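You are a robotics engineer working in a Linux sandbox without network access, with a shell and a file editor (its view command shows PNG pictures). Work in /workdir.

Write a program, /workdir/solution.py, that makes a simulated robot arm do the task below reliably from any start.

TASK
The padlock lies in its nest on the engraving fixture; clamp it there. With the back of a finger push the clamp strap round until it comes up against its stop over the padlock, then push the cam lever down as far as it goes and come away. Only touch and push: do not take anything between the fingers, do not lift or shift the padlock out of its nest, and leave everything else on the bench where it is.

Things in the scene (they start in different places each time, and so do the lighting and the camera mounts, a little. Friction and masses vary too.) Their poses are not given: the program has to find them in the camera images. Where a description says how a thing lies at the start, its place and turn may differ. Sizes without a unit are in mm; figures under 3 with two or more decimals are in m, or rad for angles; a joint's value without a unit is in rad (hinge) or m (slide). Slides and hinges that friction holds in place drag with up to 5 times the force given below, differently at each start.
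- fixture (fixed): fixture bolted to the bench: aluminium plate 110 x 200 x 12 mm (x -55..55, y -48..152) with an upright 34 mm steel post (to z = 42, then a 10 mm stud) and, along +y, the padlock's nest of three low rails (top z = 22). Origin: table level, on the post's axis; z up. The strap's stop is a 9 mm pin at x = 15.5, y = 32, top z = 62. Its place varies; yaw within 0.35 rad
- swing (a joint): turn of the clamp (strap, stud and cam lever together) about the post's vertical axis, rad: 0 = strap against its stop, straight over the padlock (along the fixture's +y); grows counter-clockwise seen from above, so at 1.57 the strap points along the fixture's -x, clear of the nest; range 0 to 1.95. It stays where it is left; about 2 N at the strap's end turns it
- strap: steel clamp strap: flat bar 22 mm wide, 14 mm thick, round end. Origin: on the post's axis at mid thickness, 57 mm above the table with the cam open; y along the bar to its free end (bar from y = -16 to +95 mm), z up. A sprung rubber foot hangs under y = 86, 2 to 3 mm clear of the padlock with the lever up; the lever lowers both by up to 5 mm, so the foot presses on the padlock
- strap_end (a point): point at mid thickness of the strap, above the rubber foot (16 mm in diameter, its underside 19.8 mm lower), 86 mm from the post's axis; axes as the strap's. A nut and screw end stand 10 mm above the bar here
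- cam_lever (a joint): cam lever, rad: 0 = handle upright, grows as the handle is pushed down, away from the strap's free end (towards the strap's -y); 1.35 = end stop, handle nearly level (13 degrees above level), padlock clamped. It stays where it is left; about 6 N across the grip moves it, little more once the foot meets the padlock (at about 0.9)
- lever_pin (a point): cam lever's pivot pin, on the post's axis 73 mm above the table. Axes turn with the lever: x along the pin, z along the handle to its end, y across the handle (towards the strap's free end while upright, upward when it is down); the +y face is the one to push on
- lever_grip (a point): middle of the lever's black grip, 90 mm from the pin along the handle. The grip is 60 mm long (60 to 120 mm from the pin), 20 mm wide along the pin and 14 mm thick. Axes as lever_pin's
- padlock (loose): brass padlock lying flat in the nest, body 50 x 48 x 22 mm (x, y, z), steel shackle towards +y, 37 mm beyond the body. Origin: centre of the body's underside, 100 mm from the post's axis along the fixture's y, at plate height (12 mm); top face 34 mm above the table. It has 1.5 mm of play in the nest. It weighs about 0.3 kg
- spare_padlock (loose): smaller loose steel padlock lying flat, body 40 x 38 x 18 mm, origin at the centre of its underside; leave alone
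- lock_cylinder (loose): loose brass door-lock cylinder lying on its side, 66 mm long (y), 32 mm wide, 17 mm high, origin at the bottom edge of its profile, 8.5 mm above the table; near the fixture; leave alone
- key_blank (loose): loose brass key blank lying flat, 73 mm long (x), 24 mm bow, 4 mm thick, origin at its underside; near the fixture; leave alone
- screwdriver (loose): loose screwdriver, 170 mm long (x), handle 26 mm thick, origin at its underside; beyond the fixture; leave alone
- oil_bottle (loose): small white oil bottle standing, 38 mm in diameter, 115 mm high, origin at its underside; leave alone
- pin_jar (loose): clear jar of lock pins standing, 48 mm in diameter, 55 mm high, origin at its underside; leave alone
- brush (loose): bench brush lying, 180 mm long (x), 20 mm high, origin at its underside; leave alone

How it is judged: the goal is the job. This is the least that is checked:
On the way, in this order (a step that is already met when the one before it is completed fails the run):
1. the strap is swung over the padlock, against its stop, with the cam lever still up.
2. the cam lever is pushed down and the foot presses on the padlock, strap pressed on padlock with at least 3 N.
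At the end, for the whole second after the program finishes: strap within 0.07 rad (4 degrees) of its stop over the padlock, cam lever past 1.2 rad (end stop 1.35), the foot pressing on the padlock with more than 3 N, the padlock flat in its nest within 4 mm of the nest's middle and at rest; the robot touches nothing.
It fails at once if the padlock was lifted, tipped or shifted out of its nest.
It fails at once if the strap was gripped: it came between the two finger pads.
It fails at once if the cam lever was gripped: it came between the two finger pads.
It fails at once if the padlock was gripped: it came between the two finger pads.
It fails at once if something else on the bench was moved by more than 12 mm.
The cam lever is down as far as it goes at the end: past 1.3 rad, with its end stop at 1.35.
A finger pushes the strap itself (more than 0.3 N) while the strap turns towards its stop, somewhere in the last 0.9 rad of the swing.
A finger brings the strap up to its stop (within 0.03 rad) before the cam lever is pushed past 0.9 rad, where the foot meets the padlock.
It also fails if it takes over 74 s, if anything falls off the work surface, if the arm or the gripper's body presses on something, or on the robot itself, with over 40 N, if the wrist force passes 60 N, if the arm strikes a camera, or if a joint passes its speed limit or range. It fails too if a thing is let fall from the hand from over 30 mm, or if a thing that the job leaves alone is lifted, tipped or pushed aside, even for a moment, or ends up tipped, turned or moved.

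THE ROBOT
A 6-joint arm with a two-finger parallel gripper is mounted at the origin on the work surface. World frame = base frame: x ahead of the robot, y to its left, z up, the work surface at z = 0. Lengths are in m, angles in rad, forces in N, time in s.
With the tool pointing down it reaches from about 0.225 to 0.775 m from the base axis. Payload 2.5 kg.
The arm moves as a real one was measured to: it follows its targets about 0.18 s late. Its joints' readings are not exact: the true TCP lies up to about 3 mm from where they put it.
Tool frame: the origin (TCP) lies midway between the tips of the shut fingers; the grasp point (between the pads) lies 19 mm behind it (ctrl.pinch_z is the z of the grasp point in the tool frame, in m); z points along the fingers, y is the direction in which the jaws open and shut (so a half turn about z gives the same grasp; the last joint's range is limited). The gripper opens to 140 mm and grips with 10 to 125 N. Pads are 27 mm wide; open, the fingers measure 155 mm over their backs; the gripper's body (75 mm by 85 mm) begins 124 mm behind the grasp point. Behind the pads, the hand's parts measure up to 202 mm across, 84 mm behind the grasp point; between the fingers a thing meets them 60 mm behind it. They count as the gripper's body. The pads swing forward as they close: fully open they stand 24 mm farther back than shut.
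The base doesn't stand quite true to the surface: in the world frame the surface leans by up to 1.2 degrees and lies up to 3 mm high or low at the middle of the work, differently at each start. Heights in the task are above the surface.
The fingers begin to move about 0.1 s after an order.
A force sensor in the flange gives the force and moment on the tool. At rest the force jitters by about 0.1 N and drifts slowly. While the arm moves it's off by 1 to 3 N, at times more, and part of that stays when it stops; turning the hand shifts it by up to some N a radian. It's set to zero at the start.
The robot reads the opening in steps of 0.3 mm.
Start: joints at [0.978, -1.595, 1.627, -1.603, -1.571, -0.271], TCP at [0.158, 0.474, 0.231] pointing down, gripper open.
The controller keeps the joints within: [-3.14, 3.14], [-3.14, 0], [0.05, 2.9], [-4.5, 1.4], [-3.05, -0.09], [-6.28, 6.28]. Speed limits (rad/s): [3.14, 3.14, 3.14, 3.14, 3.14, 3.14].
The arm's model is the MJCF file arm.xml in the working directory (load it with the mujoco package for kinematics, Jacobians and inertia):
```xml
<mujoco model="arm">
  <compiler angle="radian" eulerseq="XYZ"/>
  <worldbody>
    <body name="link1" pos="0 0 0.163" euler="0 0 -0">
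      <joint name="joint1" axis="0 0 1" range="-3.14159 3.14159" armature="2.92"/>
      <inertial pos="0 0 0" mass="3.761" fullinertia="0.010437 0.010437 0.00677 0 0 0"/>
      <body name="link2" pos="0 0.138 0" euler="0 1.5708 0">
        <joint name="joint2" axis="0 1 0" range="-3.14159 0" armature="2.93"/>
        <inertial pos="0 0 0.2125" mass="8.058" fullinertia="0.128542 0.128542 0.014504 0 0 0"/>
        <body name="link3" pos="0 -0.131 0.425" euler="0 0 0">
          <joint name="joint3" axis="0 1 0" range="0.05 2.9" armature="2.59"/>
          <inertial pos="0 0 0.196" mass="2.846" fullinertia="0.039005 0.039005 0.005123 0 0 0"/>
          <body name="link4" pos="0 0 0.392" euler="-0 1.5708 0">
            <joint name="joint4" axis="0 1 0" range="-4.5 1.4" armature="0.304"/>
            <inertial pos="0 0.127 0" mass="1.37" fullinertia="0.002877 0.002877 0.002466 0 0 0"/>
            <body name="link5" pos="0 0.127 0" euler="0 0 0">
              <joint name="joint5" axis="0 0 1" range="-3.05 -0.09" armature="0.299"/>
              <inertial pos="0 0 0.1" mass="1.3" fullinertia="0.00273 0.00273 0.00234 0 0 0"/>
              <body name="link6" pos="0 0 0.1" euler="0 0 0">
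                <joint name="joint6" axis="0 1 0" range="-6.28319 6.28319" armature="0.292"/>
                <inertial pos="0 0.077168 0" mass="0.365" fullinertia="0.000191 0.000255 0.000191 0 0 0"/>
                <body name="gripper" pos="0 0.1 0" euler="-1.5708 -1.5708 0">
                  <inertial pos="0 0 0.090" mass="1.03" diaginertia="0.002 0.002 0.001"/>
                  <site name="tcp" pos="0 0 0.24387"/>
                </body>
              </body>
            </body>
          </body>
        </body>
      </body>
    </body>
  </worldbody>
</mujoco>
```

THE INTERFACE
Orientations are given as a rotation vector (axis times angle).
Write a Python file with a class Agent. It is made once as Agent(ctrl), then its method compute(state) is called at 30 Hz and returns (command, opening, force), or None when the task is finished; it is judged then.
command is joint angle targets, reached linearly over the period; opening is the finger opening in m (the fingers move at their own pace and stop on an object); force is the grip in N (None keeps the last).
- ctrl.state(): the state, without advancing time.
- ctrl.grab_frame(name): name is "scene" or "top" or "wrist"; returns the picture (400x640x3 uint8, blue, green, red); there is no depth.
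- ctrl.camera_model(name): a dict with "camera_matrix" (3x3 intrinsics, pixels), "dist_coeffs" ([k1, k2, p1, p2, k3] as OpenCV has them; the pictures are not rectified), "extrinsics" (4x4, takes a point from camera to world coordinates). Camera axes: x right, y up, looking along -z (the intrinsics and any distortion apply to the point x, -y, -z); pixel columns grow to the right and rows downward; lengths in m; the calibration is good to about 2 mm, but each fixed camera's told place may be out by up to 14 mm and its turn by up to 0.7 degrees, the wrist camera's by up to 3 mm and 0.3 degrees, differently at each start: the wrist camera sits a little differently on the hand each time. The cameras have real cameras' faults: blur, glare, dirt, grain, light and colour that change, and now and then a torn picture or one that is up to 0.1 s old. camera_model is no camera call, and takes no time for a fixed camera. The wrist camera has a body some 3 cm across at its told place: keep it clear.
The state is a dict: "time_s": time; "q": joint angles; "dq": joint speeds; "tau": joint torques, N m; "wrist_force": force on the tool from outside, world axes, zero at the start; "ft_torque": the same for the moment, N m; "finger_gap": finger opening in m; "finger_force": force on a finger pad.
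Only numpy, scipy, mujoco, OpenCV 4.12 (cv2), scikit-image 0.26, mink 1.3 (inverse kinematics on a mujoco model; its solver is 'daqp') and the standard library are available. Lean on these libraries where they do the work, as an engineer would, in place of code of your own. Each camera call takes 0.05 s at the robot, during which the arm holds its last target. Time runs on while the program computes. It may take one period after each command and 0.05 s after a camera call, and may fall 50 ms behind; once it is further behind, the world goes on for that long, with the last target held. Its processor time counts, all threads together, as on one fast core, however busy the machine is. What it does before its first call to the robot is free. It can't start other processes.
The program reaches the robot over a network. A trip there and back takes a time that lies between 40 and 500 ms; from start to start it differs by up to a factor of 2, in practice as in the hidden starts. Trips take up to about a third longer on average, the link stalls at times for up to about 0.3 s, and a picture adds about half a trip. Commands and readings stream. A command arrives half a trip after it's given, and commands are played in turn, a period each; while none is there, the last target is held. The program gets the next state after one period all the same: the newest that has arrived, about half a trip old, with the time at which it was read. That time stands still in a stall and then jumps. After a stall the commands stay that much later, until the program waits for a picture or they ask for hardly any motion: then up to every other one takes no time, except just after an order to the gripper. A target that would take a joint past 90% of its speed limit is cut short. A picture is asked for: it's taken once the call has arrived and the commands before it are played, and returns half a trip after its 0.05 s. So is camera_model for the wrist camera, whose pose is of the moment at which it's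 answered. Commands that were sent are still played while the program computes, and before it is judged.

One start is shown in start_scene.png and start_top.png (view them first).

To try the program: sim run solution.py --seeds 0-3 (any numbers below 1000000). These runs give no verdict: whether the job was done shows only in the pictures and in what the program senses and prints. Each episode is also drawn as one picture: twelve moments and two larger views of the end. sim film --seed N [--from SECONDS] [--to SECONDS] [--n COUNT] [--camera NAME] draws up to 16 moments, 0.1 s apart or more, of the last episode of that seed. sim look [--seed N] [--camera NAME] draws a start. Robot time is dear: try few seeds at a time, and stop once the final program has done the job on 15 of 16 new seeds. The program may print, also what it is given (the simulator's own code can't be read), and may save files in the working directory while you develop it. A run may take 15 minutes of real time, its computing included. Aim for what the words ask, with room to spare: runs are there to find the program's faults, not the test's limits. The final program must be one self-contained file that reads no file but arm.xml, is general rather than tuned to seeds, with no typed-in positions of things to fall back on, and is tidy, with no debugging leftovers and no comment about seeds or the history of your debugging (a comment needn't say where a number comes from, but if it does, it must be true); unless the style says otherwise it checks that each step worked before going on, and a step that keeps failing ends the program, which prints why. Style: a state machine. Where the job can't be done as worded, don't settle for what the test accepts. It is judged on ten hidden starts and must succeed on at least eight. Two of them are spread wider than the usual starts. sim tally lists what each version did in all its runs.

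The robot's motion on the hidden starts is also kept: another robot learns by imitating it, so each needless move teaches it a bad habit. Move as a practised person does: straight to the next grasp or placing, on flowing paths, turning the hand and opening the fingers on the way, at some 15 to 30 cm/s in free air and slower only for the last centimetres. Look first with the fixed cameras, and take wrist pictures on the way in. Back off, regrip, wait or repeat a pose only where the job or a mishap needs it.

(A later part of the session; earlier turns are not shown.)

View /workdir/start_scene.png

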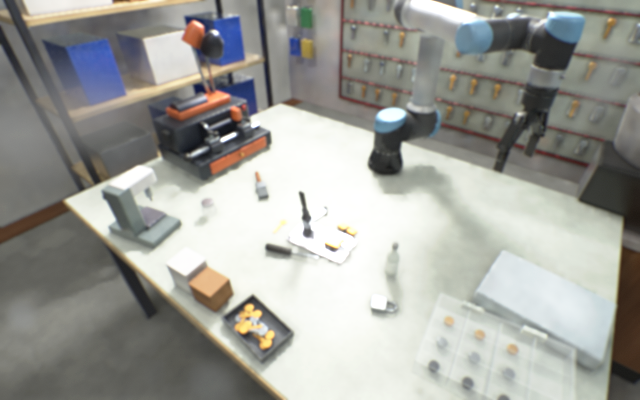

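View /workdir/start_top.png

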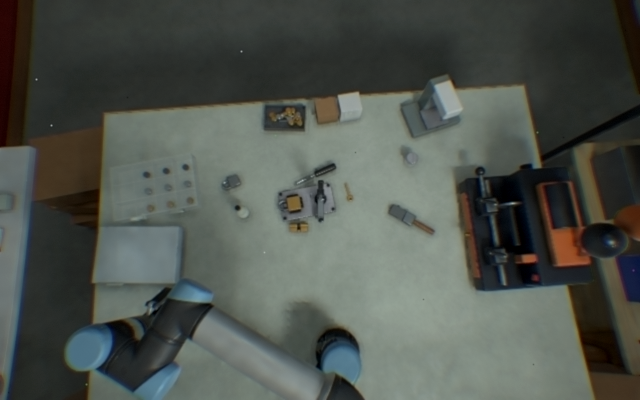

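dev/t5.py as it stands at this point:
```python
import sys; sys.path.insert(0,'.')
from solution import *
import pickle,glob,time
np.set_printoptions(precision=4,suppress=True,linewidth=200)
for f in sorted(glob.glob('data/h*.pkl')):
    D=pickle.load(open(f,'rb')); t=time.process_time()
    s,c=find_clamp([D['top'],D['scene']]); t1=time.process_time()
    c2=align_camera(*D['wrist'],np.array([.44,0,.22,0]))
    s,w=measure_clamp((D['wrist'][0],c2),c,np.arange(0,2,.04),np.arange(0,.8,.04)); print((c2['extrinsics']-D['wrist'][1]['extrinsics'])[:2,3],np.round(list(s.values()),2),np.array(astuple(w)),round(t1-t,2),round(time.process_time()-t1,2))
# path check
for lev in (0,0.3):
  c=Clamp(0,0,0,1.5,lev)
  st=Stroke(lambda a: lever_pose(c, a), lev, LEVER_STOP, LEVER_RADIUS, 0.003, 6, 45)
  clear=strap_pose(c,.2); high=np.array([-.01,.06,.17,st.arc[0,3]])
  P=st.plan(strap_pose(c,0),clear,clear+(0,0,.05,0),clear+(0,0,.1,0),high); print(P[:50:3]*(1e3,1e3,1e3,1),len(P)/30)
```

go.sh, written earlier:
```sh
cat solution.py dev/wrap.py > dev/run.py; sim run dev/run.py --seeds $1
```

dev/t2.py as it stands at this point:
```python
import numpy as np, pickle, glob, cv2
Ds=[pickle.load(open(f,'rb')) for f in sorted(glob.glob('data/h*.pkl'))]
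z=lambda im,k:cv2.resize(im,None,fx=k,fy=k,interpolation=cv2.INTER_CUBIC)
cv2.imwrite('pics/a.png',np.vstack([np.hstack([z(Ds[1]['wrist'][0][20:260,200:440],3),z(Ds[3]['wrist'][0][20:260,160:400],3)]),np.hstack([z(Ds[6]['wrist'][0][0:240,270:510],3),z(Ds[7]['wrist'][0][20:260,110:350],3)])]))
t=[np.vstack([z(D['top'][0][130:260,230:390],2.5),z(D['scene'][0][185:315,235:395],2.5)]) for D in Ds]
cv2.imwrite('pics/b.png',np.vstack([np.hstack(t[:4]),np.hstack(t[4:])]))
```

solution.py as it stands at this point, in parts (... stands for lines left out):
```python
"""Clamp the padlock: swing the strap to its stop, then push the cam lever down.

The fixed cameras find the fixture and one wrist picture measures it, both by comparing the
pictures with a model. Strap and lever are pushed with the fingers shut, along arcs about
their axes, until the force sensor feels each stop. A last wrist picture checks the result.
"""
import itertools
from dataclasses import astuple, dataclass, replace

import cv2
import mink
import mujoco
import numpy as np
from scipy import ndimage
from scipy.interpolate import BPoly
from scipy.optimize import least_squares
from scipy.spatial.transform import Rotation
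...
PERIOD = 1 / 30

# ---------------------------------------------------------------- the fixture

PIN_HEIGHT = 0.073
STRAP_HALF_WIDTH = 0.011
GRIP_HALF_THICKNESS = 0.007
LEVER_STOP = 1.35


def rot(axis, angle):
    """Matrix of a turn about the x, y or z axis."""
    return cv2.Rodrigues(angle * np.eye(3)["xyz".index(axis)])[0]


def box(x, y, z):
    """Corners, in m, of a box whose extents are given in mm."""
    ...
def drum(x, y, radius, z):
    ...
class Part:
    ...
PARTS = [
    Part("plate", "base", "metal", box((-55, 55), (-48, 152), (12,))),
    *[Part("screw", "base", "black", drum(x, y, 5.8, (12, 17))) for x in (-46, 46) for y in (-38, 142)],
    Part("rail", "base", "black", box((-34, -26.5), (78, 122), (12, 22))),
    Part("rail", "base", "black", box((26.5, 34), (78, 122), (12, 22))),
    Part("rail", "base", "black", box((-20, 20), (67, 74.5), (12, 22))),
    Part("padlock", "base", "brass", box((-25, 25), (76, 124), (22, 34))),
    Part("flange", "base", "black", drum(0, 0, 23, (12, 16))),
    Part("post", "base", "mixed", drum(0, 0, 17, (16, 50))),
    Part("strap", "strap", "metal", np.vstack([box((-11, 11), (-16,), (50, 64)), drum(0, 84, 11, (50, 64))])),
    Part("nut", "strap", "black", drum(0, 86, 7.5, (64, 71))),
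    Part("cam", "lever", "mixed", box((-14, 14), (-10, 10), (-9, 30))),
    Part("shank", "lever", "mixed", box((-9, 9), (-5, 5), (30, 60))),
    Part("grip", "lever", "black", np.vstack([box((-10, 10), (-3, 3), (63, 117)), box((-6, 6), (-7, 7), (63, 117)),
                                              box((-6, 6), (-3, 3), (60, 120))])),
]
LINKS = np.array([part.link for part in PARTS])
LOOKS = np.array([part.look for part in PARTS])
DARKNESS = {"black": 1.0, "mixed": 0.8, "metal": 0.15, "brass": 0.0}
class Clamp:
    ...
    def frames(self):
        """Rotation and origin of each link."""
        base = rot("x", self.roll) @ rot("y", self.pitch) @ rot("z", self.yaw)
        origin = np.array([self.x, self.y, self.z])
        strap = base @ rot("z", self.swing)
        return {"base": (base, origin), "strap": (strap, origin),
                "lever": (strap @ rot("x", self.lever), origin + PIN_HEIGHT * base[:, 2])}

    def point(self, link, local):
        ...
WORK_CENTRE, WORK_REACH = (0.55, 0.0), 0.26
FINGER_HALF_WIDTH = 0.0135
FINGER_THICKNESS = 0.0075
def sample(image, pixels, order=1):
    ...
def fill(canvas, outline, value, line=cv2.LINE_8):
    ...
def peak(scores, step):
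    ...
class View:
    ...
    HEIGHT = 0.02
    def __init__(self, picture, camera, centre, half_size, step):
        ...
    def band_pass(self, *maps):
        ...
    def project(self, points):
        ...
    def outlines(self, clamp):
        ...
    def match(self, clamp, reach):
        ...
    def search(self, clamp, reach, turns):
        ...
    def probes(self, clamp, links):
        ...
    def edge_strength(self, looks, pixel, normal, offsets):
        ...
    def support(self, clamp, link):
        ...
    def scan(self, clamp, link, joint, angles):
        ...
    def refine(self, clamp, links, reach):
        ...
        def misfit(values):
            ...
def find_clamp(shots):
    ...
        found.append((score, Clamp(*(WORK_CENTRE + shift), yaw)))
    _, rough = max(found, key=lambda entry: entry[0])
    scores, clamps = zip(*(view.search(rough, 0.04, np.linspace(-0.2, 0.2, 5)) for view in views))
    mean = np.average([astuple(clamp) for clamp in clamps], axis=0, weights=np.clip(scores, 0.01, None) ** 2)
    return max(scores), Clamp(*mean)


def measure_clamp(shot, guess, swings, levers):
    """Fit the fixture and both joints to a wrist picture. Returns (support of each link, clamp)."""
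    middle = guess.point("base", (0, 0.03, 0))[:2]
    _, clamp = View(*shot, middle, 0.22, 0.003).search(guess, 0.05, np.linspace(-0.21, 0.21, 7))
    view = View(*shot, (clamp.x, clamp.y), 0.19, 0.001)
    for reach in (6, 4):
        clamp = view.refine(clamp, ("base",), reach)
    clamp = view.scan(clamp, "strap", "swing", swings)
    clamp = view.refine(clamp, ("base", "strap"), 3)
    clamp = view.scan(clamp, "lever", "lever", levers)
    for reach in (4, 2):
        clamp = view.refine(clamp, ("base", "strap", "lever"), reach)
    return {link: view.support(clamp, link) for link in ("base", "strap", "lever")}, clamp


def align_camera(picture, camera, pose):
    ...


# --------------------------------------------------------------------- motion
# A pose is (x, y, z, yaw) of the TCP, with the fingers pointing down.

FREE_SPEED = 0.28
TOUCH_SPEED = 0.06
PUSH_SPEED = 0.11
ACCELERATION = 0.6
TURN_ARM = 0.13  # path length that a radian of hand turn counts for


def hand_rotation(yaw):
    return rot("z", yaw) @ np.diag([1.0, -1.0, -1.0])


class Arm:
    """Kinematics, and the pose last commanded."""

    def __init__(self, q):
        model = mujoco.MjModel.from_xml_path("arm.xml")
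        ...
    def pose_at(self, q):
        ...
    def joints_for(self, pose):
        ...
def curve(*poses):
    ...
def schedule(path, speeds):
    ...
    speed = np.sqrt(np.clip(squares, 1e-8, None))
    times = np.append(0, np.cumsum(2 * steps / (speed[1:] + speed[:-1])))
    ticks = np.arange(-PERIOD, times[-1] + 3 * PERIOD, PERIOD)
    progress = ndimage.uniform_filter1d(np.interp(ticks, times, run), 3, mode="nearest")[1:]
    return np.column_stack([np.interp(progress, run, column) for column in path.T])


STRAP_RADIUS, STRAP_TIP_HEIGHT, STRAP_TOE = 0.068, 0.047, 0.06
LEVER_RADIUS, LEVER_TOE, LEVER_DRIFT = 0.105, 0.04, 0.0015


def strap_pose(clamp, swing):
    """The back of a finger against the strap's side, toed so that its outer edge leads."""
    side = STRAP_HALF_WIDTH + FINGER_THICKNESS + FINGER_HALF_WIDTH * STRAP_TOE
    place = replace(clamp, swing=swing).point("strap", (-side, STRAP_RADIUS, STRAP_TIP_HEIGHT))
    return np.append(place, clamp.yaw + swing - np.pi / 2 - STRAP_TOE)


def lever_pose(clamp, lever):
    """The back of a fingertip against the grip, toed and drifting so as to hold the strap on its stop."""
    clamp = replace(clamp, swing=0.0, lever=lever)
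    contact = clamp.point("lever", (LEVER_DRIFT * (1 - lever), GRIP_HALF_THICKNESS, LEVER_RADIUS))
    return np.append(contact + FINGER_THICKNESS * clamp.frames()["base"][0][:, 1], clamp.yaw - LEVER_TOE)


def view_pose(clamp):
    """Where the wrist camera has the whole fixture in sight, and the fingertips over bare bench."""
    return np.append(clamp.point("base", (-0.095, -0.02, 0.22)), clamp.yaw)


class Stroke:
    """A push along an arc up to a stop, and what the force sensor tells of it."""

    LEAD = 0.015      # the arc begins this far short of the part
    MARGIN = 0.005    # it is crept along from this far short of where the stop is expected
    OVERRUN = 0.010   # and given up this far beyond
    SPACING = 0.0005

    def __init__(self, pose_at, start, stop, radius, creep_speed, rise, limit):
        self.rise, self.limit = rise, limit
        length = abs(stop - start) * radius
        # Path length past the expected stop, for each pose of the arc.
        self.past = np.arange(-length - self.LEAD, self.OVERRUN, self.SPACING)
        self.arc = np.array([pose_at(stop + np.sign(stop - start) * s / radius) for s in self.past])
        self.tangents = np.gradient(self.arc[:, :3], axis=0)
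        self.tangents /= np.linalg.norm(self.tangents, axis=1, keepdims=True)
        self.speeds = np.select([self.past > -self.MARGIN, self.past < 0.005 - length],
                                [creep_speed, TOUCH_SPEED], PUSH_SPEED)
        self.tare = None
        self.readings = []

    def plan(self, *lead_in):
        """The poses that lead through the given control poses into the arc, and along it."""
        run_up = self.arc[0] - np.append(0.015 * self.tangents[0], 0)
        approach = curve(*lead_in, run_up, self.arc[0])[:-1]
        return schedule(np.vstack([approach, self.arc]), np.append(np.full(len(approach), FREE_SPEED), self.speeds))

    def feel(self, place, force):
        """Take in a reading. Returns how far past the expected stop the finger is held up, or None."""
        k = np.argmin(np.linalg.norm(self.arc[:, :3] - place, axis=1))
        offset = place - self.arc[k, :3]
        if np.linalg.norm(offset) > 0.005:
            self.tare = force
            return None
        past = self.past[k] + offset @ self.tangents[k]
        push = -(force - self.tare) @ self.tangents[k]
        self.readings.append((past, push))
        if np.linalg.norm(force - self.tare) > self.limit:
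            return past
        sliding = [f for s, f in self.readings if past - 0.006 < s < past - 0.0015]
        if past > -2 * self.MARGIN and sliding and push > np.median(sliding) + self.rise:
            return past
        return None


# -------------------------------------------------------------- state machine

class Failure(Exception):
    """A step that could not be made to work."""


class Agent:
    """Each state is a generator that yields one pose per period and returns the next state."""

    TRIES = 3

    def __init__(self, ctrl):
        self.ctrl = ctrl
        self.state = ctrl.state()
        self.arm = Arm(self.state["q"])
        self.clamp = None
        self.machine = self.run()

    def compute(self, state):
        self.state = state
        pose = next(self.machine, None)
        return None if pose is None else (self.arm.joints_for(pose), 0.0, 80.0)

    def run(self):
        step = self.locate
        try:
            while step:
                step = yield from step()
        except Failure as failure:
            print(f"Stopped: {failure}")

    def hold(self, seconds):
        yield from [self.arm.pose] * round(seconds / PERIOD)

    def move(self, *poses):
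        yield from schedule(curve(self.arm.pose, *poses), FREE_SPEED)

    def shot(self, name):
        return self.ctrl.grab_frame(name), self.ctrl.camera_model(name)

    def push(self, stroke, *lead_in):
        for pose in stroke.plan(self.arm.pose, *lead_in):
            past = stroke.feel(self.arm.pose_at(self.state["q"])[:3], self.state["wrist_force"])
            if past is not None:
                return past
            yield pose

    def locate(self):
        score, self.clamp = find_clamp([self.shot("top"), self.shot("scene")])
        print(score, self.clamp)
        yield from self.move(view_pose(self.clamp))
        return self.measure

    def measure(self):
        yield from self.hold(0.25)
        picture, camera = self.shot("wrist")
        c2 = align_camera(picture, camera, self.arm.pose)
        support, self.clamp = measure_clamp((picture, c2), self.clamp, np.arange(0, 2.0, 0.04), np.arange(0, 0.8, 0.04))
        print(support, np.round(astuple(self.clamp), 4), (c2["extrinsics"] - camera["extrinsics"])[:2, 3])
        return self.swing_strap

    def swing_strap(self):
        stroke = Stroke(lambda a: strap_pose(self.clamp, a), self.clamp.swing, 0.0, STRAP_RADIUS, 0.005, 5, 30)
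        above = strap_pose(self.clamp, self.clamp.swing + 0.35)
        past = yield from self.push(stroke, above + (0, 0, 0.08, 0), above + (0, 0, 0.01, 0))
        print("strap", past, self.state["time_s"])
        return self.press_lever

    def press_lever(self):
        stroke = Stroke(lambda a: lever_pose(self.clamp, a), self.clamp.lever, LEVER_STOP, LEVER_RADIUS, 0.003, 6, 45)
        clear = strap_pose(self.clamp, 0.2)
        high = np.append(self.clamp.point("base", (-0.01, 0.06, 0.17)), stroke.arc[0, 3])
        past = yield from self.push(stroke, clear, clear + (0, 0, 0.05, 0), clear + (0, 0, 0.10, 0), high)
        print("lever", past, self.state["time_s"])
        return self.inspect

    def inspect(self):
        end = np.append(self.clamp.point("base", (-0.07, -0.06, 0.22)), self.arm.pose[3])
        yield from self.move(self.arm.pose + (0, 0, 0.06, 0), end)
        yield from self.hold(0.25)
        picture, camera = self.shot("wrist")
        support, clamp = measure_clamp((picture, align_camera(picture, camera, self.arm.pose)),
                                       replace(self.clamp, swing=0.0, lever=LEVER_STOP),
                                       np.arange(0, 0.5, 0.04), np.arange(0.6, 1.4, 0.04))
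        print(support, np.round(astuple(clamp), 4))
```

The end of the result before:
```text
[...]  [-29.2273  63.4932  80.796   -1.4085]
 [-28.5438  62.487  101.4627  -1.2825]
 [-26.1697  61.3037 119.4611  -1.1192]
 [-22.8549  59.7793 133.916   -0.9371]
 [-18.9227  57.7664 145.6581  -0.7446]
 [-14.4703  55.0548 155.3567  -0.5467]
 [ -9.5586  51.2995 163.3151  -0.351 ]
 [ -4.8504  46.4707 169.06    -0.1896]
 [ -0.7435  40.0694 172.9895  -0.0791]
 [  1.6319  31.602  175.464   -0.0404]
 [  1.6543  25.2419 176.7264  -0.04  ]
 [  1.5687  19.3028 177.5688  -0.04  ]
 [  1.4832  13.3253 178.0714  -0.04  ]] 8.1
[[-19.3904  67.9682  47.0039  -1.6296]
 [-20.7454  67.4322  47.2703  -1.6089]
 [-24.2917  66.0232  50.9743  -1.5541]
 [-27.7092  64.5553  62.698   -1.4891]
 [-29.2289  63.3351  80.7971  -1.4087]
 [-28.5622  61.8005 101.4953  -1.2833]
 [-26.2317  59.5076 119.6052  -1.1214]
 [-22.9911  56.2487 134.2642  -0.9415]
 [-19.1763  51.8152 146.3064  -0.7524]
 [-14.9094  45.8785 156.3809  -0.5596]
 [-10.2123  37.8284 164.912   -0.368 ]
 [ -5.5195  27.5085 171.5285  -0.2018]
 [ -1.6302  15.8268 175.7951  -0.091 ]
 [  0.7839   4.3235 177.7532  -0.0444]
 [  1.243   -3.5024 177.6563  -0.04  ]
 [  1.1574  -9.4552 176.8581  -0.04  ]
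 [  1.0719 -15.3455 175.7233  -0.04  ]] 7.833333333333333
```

```bash
cd /workdir; bash dev/go.sh 2-3
cat > dev/plot.py <<'E'
import sys; sys.path.insert(0,'.')
from solution import *
import pickle,glob
def load(f):
    D=pickle.load(open(f,'rb')); L=D['log']; arm=Arm(L[0][0]['q'])
    D['t']=np.array([l[0]['time_s'] for l in L]); D['F']=np.array([l[0]['wrist_force'] for l in L]); D['P']=np.array([arm.pose_at(l[0]['q']) for l in L]); D['C']=np.array([l[1] for l in L]); D['clamp']=Clamp(*L[-1][2]); return D
def chart(x,ys,xr,yr,gx,gy,title,w=640,h=300):
    im=np.full((h,w,3),255,np.uint8); X=lambda v:(v-xr[0])/(xr[1]-xr[0])*w; Y=lambda v:h-(v-yr[0])/(yr[1]-yr[0])*h
    for v in np.arange(np.ceil(xr[0]/gx)*gx,xr[1],gx): cv2.line(im,(int(X(v)),0),(int(X(v)),h),(220,)*3); cv2.putText(im,f'{v:g}',(int(X(v)),h-3),0,.35,(0,0,0))
    for v in np.arange(np.ceil(yr[0]/gy)*gy,yr[1],gy): cv2.line(im,(0,int(Y(v))),(w,int(Y(v))),(220,)*3 if v else (120,)*3); cv2.putText(im,f'{v:g}',(0,int(Y(v))),0,.35,(0,0,0))
    for y,c in zip(ys,[(0,0,220),(0,160,0),(220,0,0),(0,0,0)]): cv2.polylines(im,[np.c_[X(x),Y(y)].astype(np.int32)],False,c,1,cv2.LINE_AA)
    cv2.putText(im,title,(40,15),0,.5,(0,0,0)); return im
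if __name__=='__main__':
  rows=[]
  for f in sorted(glob.glob('data/r*.pkl'))[-int(sys.argv[1]):]:
    D=load(f); c=D['clamp']; R,o=c.frames()['base']; F=D['F']@R; P=(D['P'][:,:3]-o)@R
    a=chart(D['t'],list(F.T),(3,25),(-20,50),1,10,f[-10:]+' F xyz(fixture) vs t')
    k=(P[:,2]<.056)&(D['t']>3); s=(np.arctan2(-P[k,0],P[k,1])-np.arctan2(.0193,STRAP_RADIUS))*-STRAP_RADIUS*1e3
    b=chart(s,[-F[k,0],F[k,1],F[k,2]],(-20,10),(-10,40),2,10,'strap end',w=480)
    k=(P[:,1]<-0.01)&(P[:,2]<.18)&(P[:,0]>-.01); th=np.arctan2(-(P[k,1]-.0075),P[k,2]-.073)+np.arctan2(.007,LEVER_RADIUS)
    n=F[k,1]*np.cos(th)+F[k,2]*np.sin(th); r=-F[k,1]*np.sin(th)+F[k,2]*np.cos(th)
    d=chart((th-1.35)*LEVER_RADIUS*1e3,[n,r,F[k,0]],(-110,10),(-20,50),10,10,'lever n,r,lat',w=400)
    e=chart((th-1.35)*LEVER_RADIUS*1e3,[n,r,F[k,0]],(-14,10),(-20,50),2,10,'lever end',w=400)
    rows.append(np.hstack([a,b,d,e]))
  cv2.imwrite('pics/a.png',np.vstack(rows))
E
python dev/plot.py 2
```

View /workdir/pics/a.png

```text
seed 2: ran (19.78 s, 0.32 s of it while the program computed)
  peaks (forces smoothed over 0.04 s; joint_speed as a share of its limit): {'wrist_N': 12.57, 'joint_speed': 0.64}
  printed:
    0.5017998218536377 Clamp(x=np.float64(0.5331668830404684), y=np.float64(-0.022667532161873713), yaw=np.float64(-0.25), swing=np.float64(1.5707963267948966), lever=np.float64(0.3), z=np.float64(0.0), roll=np.float64(0.0), pitch=np.float64(0.0))
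    {'base': np.float32(0.8820217), 'strap': np.float32(0.9267506), 'lever': np.float32(0.98882735)} [ 0.5204 -0.0331 -0.2806  1.5273  0.3061 -0.0045  0.0101 -0.0089] [0.00211099 0.00052775]
    strap 0.001323995823642442 11.4417
    lever 0.00036831682657470033 16.4667
    {'base': np.float32(0.8912884), 'strap': np.float32(0.94857025), 'lever': np.float32(0.9985099)} [ 5.1860e-01 -3.1300e-02 -2.7840e-01  1.4000e-03  1.5154e+00 -6.4000e-03
      2.2700e-02 -9.7000e-03]
    data/r1799218384423303760.pkl
seed 3: ran (19.23 s, 0.33 s of it while the program computed)
  peaks (forces smoothed over 0.04 s; joint_speed as a share of its limit): {'wrist_N': 11.88, 'joint_speed': 0.64}
  printed:
    0.4195096492767334 Clamp(x=np.float64(0.5273013120196585), y=np.float64(0.011903936058975079), yaw=np.float64(0.0), swing=np.float64(1.5707963267948966), lever=np.float64(0.3), z=np.float64(0.0), roll=np.float64(0.0), pitch=np.float64(0.0))
    {'base': np.float32(0.9164336), 'strap': np.float32(0.89945996), 'lever': np.float32(0.9962467)} [ 0.5296  0.0139  0.066   1.1687  0.2035 -0.0033  0.0076 -0.0241] [0.00026387 0.00026387]
    strap 0.0013084778566912617 10.4833
    lever 0.001587499343736285 16.0833
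    {'base': np.float32(0.9097119), 'strap': np.float32(0.96084607), 'lever': np.float32(0.99977976)} [ 5.2790e-01  1.5200e-02  6.6500e-02  3.0000e-04  1.4906e+00 -5.9000e-03
      2.7300e-02 -1.5000e-02]
    data/r1799218385342031074.pkl
seed 2 drawn, picture: /workdir/pics/film_12_2.png
seed 3 drawn, picture: /workdir/pics/film_12_3.png
2 run
```

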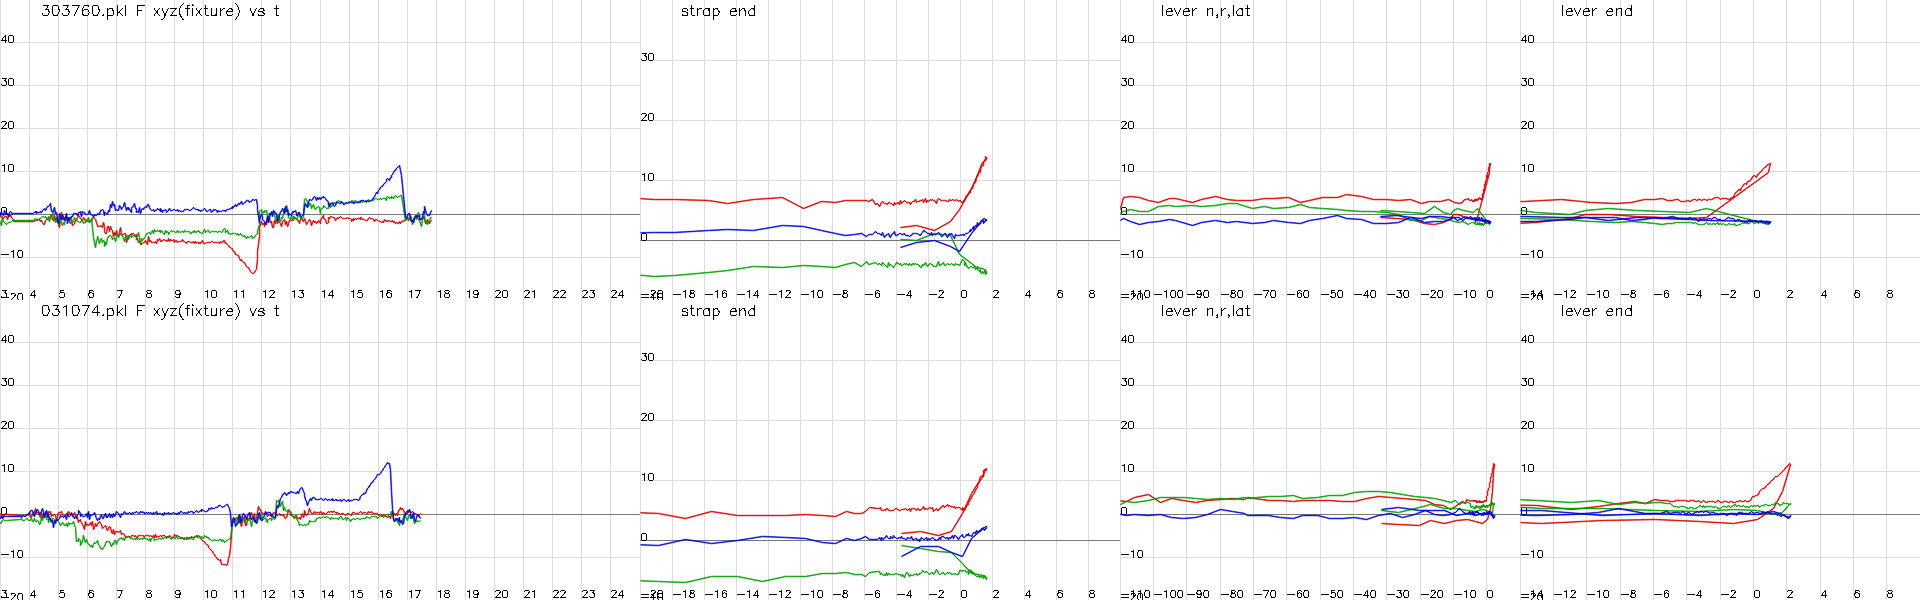

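View /workdir/pics/film_12_2.png

```bash
cd /workdir; cat > dev/ov.py <<'E'
import sys; sys.path.insert(0,'.')
from solution import *
import pickle,glob
def overlay(shot,c,k=3):
    v=View(*shot,(c.x,c.y),.19,.001)
    im=np.clip(255*np.exp(-v.dark)/1.6,0,255).astype(np.uint8); im=cv2.cvtColor(cv2.resize(im,None,fx=k,fy=k,interpolation=cv2.INTER_CUBIC),cv2.COLOR_GRAY2BGR)
    _,_,px,n=v.probes(c,('base','strap','lever'))
    for p in px: cv2.circle(im,tuple(np.round((p+.5)*k-.5).astype(int)),1,(0,0,255),-1)
    return im[10*k:360*k,100*k:260*k]
if __name__=='__main__':
  out=[]
  for f in sorted(glob.glob('data/r*.pkl'))[-2:]:
    D=pickle.load(open(f,'rb')); _,im,cam,i=D['shots'][-1]; pose=D['log'][i-1][1]; c=Clamp(*D['log'][i-1][2])
    shot=(im,align_camera(im,cam,pose))
    s,w=measure_clamp(shot,replace(c,swing=0,lever=1.35),np.arange(0,.5,.04),np.arange(.6,1.4,.04))
    out+=[overlay(shot,w),overlay(shot,replace(w,lever=1.35))]
  cv2.imwrite('pics/a.png',np.hstack(out))
E
python dev/ov.py
```

View /workdir/pics/a.png

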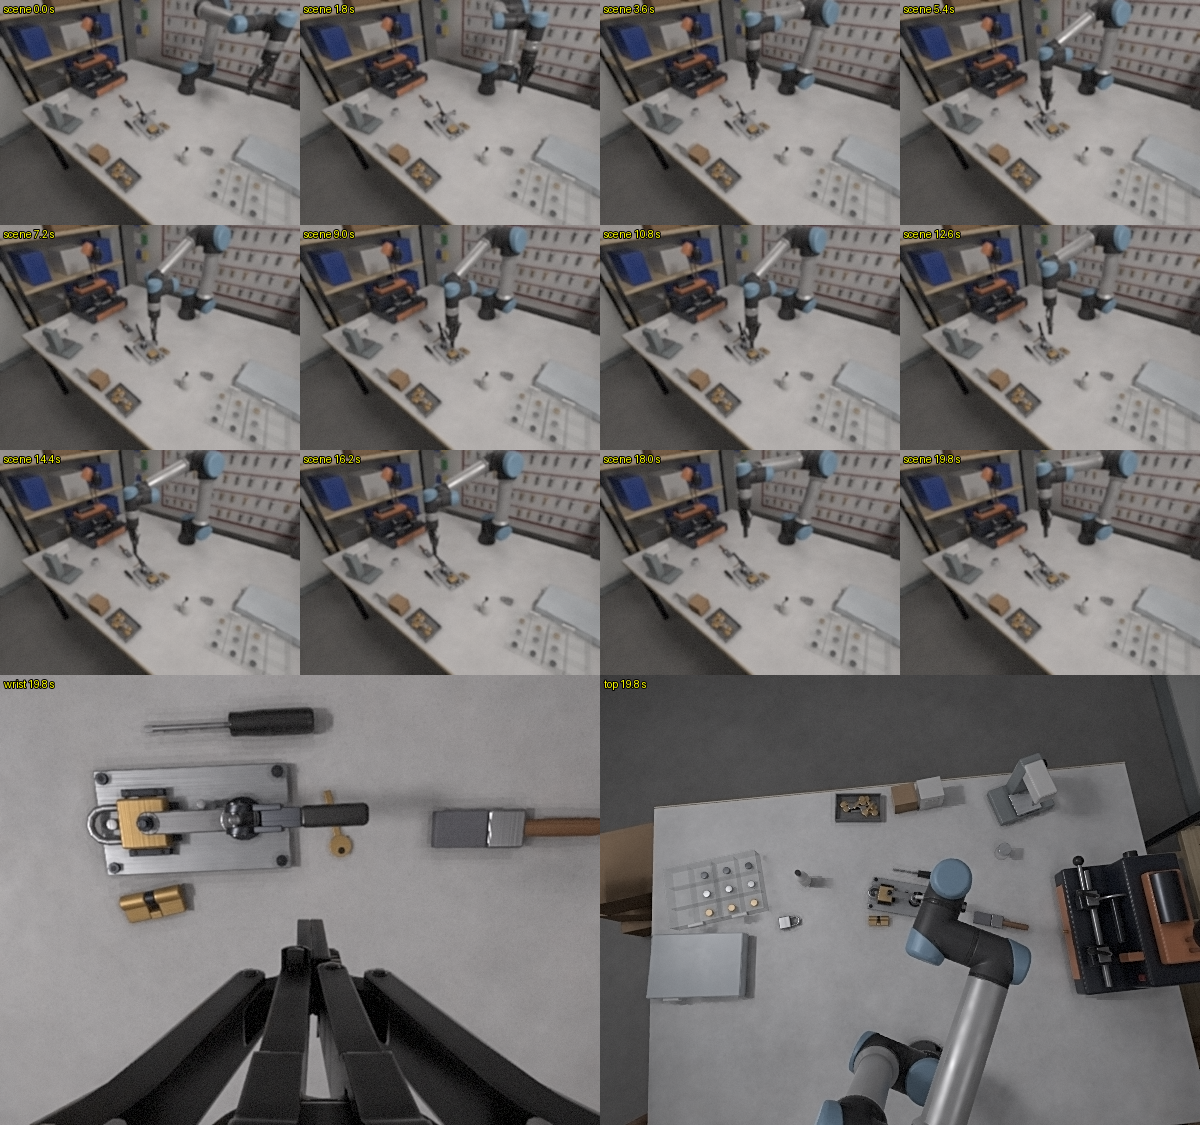

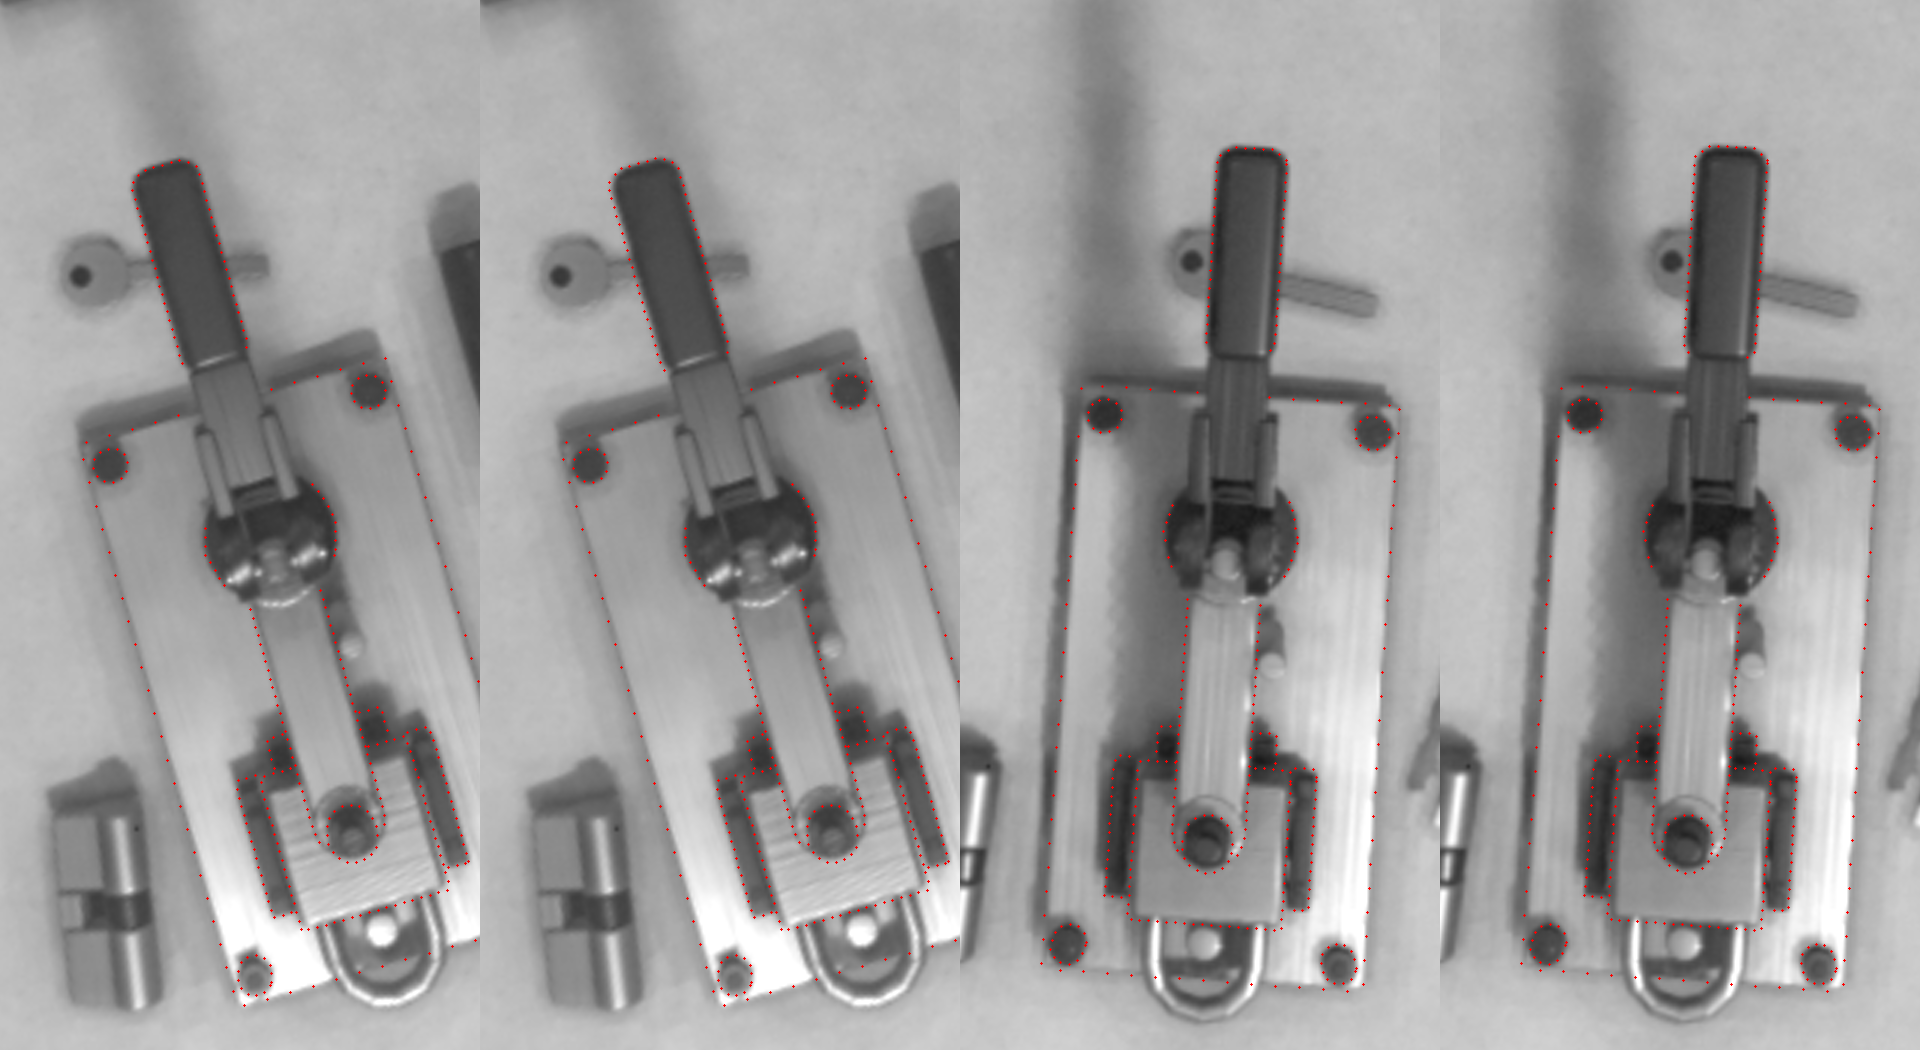

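```bash
cd /workdir; python - <<'E'
s=open('solution.py').read()
def rep(a,b):
    global s
    assert s.count(a)==1,a
    s=s.replace(a,b)
rep("import itertools\n","import itertools\nfrom collections import Counter\n")
rep("LEVER_STOP = 1.35\n","LEVER_STOP = 1.35\nFOOT_DOWN = 0.9  # lever angle at which the foot meets the padlock\nCAM_THROW = 0.005\n")
rep('''        return {"base": (base, origin), "strap": (strap, origin),
''','''        drop = CAM_THROW * (1 - np.cos(self.lever)) / (1 - np.cos(LEVER_STOP))
        return {"base": (base, origin), "strap": (strap, origin - drop * base[:, 2]),
''')
rep('''def measure_clamp(shot, guess, swings, levers):
    """Fit the fixture and both joints to a wrist picture. Returns (support of each link, clamp)."""
    middle = guess.point("base", (0, 0.03, 0))[:2]
    _, clamp = View(*shot, middle, 0.22, 0.003).search(guess, 0.05, np.linspace(-0.21, 0.21, 7))
''','''def measure_clamp(shot, guess, doubt):
    """Fit the fixture and both joints to a wrist picture. Returns (support of each link, clamp)."""
    rough = View(*shot, (guess.x, guess.y), 0.19 + doubt, 0.003)
    _, clamp = rough.search(guess, doubt, np.linspace(-0.21, 0.21, 7))
''')
rep('"swing", swings)','"swing", np.arange(0, 2.0, 0.04))')
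rep('"lever", levers)','"lever", np.arange(0, 1.4, 0.04))')
a=s.index("def view_pose(clamp)")
s=s[:a]+'''def view_pose(clamp):
    """Where the wrist camera has the whole fixture in sight, and the fingertips over bare bench."""
    return np.append(clamp.point("base", (-0.095, -0.02, CLEAR_HEIGHT)), clamp.yaw)


def leave_pose(clamp):
    """Clear of the clamp and beyond the lowered lever's end, where its angle shows in the picture."""
    return np.append(clamp.point("base", (-0.06, -0.16, CLEAR_HEIGHT)), clamp.yaw - LEVER_TOE)


class Stroke:
    """A push along an arc up to a stop, and what the force sensor tells of it.

    `drag` is the most that the part's friction can resist with.
    """

    LEAD = 0.015      # the arc begins this far short of the part
    MARGIN = 0.004    # it is crept along from this far short of where the stop is expected
    EARLY = 0.008     # a hold-up farther short than this is not the stop
    OVERRUN = 0.016   # the arc ends this far beyond, as the finger gives under load
    RISE = 6.0        # force, above that of sliding, that marks the stop
    FORCE_LIMIT = 46.0

    def __init__(self, pose_at, start, stop, radius, drag):
        self.drag = drag
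        self.length = abs(stop - start) * radius
        # Path length past the expected stop, for each pose of the arc.
        self.past = np.arange(-self.length - self.LEAD, self.OVERRUN, 0.001)
        self.arc = np.array([pose_at(stop + np.sign(stop - start) * s / radius) for s in self.past])
        self.tangents = np.gradient(self.arc, axis=0) * (1, 1, 1, 0)
        self.tangents /= np.linalg.norm(self.tangents, axis=1, keepdims=True)
        self.tare = None
        self.sliding = []

    def nearest(self, pose):
        return np.argmin(np.linalg.norm(self.arc[:, :3] - pose[:3], axis=1))

    def behind(self, pose, distance):
        """A pose backed off from the part along the arc's tangent."""
        return pose - distance * self.tangents[self.nearest(pose)]

    def plan(self, *lead_in):
        """The poses that lead through the given control poses into the arc, and along it."""
        approach = curve(*lead_in, self.behind(self.arc[0], 0.015), self.arc[0])[:-1]
        speeds = np.select([self.past > -self.MARGIN, self.past < 0.005 - self.length],
                           [CREEP_SPEED, TOUCH_SPEED], PUSH_SPEED)
        return schedule(np.vstack([approach, self.arc]), np.append(np.full(len(approach), FREE_SPEED), speeds))

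    def held_up(self, pose, force):
        """Take in a reading. Returns how far past the expected stop the finger is held up, or None."""
        k = self.nearest(pose)
        offset = (pose - self.arc[k])[:3]
        if self.tare is None or np.linalg.norm(offset) > 0.01:
            self.tare = force
            return None
        past = self.past[k] + offset @ self.tangents[k, :3]
        push = (self.tare - force) @ self.tangents[k, :3]
        if past > 0.008 - self.length:
            self.sliding.append((past, push))
        recent = [f for s, f in self.sliding if past - 0.015 < s < past - 0.003]
        level = np.median(recent) if past > -self.EARLY and len(recent) > 2 else self.drag + self.RISE
        blocked = push > min(level, self.drag + self.RISE) + self.RISE
        return past if blocked or np.linalg.norm(force - self.tare) > self.FORCE_LIMIT else None


# -------------------------------------------------------------- state machine

TRIES = 3
MIN_MATCH = 0.18
MIN_SUPPORT = 0.6
SWING_TOLERANCE = 0.05
LEVER_SEEN_DOWN = 1.2


class Failure(Exception):
    """A step that could not be made to work."""


class Agent:
    """Each state is a generator that yields one pose per period and returns the next state.

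    locate -> measure -> swing_strap -> press_lever -> inspect; a push that goes wrong leads
    through back_off to measure again.
    """

    def __init__(self, ctrl):
        self.ctrl = ctrl
        self.state = ctrl.state()
        self.arm = Arm(self.state["q"])
        self.clamp = None
        self.stroke = None
        self.strap_home = False
        self.setbacks = Counter()
        self.machine = self.run()

    def compute(self, state):
        self.state = state
        pose = next(self.machine, None)
        return None if pose is None else (self.arm.joints_for(pose), 0.0, GRIP_FORCE)

    def run(self):
        step = self.locate
        try:
            while step:
                step = yield from step()
            print("Done: the strap is on its stop and the lever is down.")
        except Failure as failure:
            print(f"Stopped: {failure}.")

    # States

    def locate(self):
        """Find the fixture with the fixed cameras and go to look at it, shutting the fingers."""
        score, self.clamp = find_clamp([self.shot("top"), self.shot("scene")])
        if score < MIN_MATCH:
            self.setback("the fixed cameras do not show the fixture")
            return self.locate
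        yield from self.move(view_pose(self.clamp))
        return self.measure

    def measure(self):
        """Measure the clamp with the wrist camera and go on with what is left to do."""
        yield from self.look()
        off_stop = self.clamp.swing > SWING_TOLERANCE
        if off_stop and self.clamp.lever > FOOT_DOWN:
            raise Failure("the lever is down with the strap off its stop")
        return self.swing_strap if off_stop or not self.strap_home else self.press_lever

    def swing_strap(self):
        self.stroke = Stroke(lambda a: strap_pose(self.clamp, a), max(self.clamp.swing, 0.01), 0.0,
                             STRAP_RADIUS, STRAP_DRAG)
        beside = self.stroke.behind(self.stroke.arc[0], 0.01)
        self.strap_home = yield from self.push(beside + 0.08 * UP, beside + 0.01 * UP)
        if not self.strap_home:
            return lambda: self.back_off("the strap does not come up to its stop")
        self.clamp.swing = 0.0
        return self.press_lever

    def press_lever(self):
        lead_in = []
        if self.arm.pose[2] < PIN_HEIGHT:
            free = self.stroke.behind(self.arm.pose, 0.016)
            lead_in = [free, free + 0.05 * UP, free + 0.1 * UP]
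        self.stroke = Stroke(lambda a: lever_pose(self.clamp, a), min(self.clamp.lever, LEVER_STOP - 0.1), LEVER_STOP,
                             LEVER_RADIUS, LEVER_DRAG)
        before = np.append(self.clamp.point("base", (-0.01, 0.06, 0.17)), self.stroke.arc[0, 3])
        if not (yield from self.push(*(lead_in + [before] if lead_in else [before + 0.05 * UP]))):
            return lambda: self.back_off("the lever does not go down to its stop")
        self.clamp.lever = LEVER_STOP
        return self.inspect

    def inspect(self):
        """Come away, and see that the clamp has stayed as it was left."""
        yield from self.move(self.stroke.behind(self.arm.pose, 0.05), leave_pose(self.clamp))
        yield from self.look()
        if self.clamp.swing > SWING_TOLERANCE:
            raise Failure("the lever is down with the strap off its stop")
        if self.clamp.lever < LEVER_SEEN_DOWN:
            self.setback("the lever does not stay down")
            return self.press_lever
        return None

    def back_off(self, reason):
        free = self.stroke.behind(self.arm.pose, 0.02)
        high = free + (CLEAR_HEIGHT + 0.02 - free[2]) * UP
        yield from self.move(free, free, high, high, view_pose(self.clamp))
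        self.setback(reason)
        return self.measure

    # Helpers

    def setback(self, reason):
        self.setbacks[reason] += 1
        if self.setbacks[reason] >= TRIES:
            raise Failure(reason)
        print(f"Trying again: {reason}.")

    def move(self, *poses):
        yield from schedule(curve(self.arm.pose, *poses), FREE_SPEED)

    def shot(self, name):
        return self.ctrl.grab_frame(name), self.ctrl.camera_model(name)

    def look(self):
        """Update the clamp from a wrist picture, searching more widely if one does not fit."""
        for doubt in itertools.count(0.045, 0.045):
            yield from [self.arm.pose] * round(SETTLE_TIME / PERIOD)
            picture, camera = self.shot("wrist")
            support, clamp = measure_clamp((picture, align_camera(picture, camera, self.arm.pose)), self.clamp, doubt)
            if min(support.values()) > MIN_SUPPORT:
                self.clamp = clamp
                return
            self.setback("the wrist camera does not show the clamp")

    def push(self, *lead_in):
        """Play the current stroke until the finger is held up. Returns whether that was at the stop."""
        for pose in self.stroke.plan(self.arm.pose, *lead_in):
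            past = self.stroke.held_up(self.arm.pose_at(self.state["q"]), self.state["wrist_force"])
            if past is not None:
                return past > -Stroke.EARLY
            yield pose
        return False
'''
rep("PUSH_SPEED = 0.11\n","PUSH_SPEED = 0.11\nCREEP_SPEED = 0.009\n")
rep("counts for\n","counts for\nSETTLE_TIME = 0.23\nCLEAR_HEIGHT = 0.22\nGRIP_FORCE = 80.0\nUP = np.array([0, 0, 1.0, 0])\n")
rep('''STRAP_RADIUS, STRAP_TIP_HEIGHT, STRAP_TOE = 0.068, 0.047, 0.06
LEVER_RADIUS, LEVER_TOE, LEVER_DRIFT = 0.105, 0.04, 0.0015
''','''STRAP_RADIUS, STRAP_TIP_HEIGHT, STRAP_TOE, STRAP_DRAG = 0.068, 0.047, 0.06, 12.0
LEVER_RADIUS, LEVER_TOE, LEVER_DRIFT, LEVER_DRAG = 0.105, 0.04, 0.0015, 27.0
''')
rep('''    place = replace(clamp, swing=swing).point''','''    place = replace(clamp, swing=swing, lever=0.0).point''')
open('solution.py','w').write(s)
E
cat >> dev/wrap.py <<'E'
_fc,_mc,_hu=find_clamp,measure_clamp,Stroke.held_up
def find_clamp(*a):
    r=_fc(*a); print('coarse %.2f'%r[0],np.round(astuple(r[1])[:3],3)); return r
def measure_clamp(*a):
    r=_mc(*a); print('fit',' '.join('%.2f'%v for v in r[0].values()),'|',' '.join('%.4f'%v for v in astuple(r[1]))); return r
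def held_up(s,p,f):
    r=_hu(s,p,f)
    if r is not None: print('stop at %.1f mm, slide %.1f N'%(r*1e3,np.median([x[1] for x in s.sliding] or [0])))
    return r
Stroke.held_up=held_up
E
cat > dev/t5.py <<'E'
import sys; sys.path.insert(0,'.')
from solution import *
import pickle,glob,time
np.set_printoptions(precision=2,suppress=True,linewidth=200)
# fingertip-to-strap gap on the way down
for sw in (0.6,1.1,1.5,1.95):
  c=Clamp(0,0,0,sw,.3); st=Stroke(lambda a: strap_pose(c,a),sw,0,STRAP_RADIUS,12); b=st.behind(st.arc[0],.01)
  P=st.plan(view_pose(c),b+.08*UP,b+.01*UP); R,o=c.frames()['strap']
  g=[]
  for p in P:
    if .0485<p[2]<.085: g.append(-((box((-13.5,13.5),(-7.5,7.5),(0,))@hand_rotation(p[3]).T+p[:3]-o)@R)[:,0].max()-.011)
  print(sw,np.array(g)*1e3,len(P)/30)
# margin of the coarse search, and support of wrong fits
for f in sorted(glob.glob('data/[gh]*.pkl')):
    D=pickle.load(open(f,'rb')); views=[View(*D[n],WORK_CENTRE,WORK_REACH+.18,.005) for n in('top','scene')]
    S=np.max([sum(cv2.dilate(v.match(Clamp(*WORK_CENTRE,y),WORK_REACH),np.ones((7,7))) for v in views) for y in np.linspace(-.5,.5,5)],0)
    _,m,_,w=cv2.minMaxLoc(S); cv2.circle(S,w,12,0,-1); m2=S.max(); out=''
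    if 'log' in D:
        _,c=find_clamp([D['top'],D['scene']])
        for d,db in ((0,.045),(.09,.045),(.09,.135)):
            s,w=measure_clamp(D['wrist'],replace(c,y=c.y+d),db); out+=str(np.array(list(s.values())))+'%.3f %.2f '%(w.y,w.lever)
    print('%.2f %.2f'%(m,m2),out)
E
python dev/t5.py
```

```text
0.6 [25.21 24.4  23.69 23.02 22.31 21.4  19.99] 7.533333333333333
1.1 [23.42 23.1  22.75 22.31 21.67 20.62 18.73] 8.1
1.5 [21.7  21.92 21.98 21.82 21.33 20.25] 8.633333333333333
1.95 [18.82 19.93 20.73 21.21 21.32 20.92 19.69] 9.333333333333334
0.70 0.38 
0.70 0.32 
0.65 0.44 [0.94 0.96 0.89]0.126 0.19 [0.28 0.63 0.11]0.214 0.24 [0.94 0.96 0.88]0.126 0.19 
0.89 0.35 [0.87 0.94 0.93]-0.034 0.32 [0.14 0.22 0.5 ]0.083 0.57 [0.87 0.94 0.93]-0.034 0.32 
0.82 0.37 [0.9  0.92 0.56]-0.078 0.27 [0.18 0.67 0.44]-0.010 0.17 [0.91 0.92 0.6 ]-0.078 0.26 
0.76 0.40 [0.92 0.93 0.99]0.014 0.19 [0.15 0.3  0.33]0.128 0.72 [0.92 0.93 0.99]0.014 0.19 
0.74 0.47 [0.31 0.59 0.  ]0.037 -0.00 [0.24 0.55 0.  ]0.176 -0.00 [0.21 0.52 0.23]0.107 -0.02 
0.67 0.37 [0.9  0.94 0.  ]0.130 0.00 [0.43 0.37 0.31]0.228 1.25 [0.9  0.94 0.  ]0.130 0.00 
0.76 0.44 [0.87 0.84 0.76]-0.116 0.40 [0.19 0.54 0.12]-0.056 1.27 [0.87 0.84 0.76]-0.116 0.40 
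0.60 0.44 [0.89 0.81 0.96]0.087 0.19 [0.23 0.43 0.16]0.174 -0.04 [0.89 0.81 0.96]0.087 0.19
```

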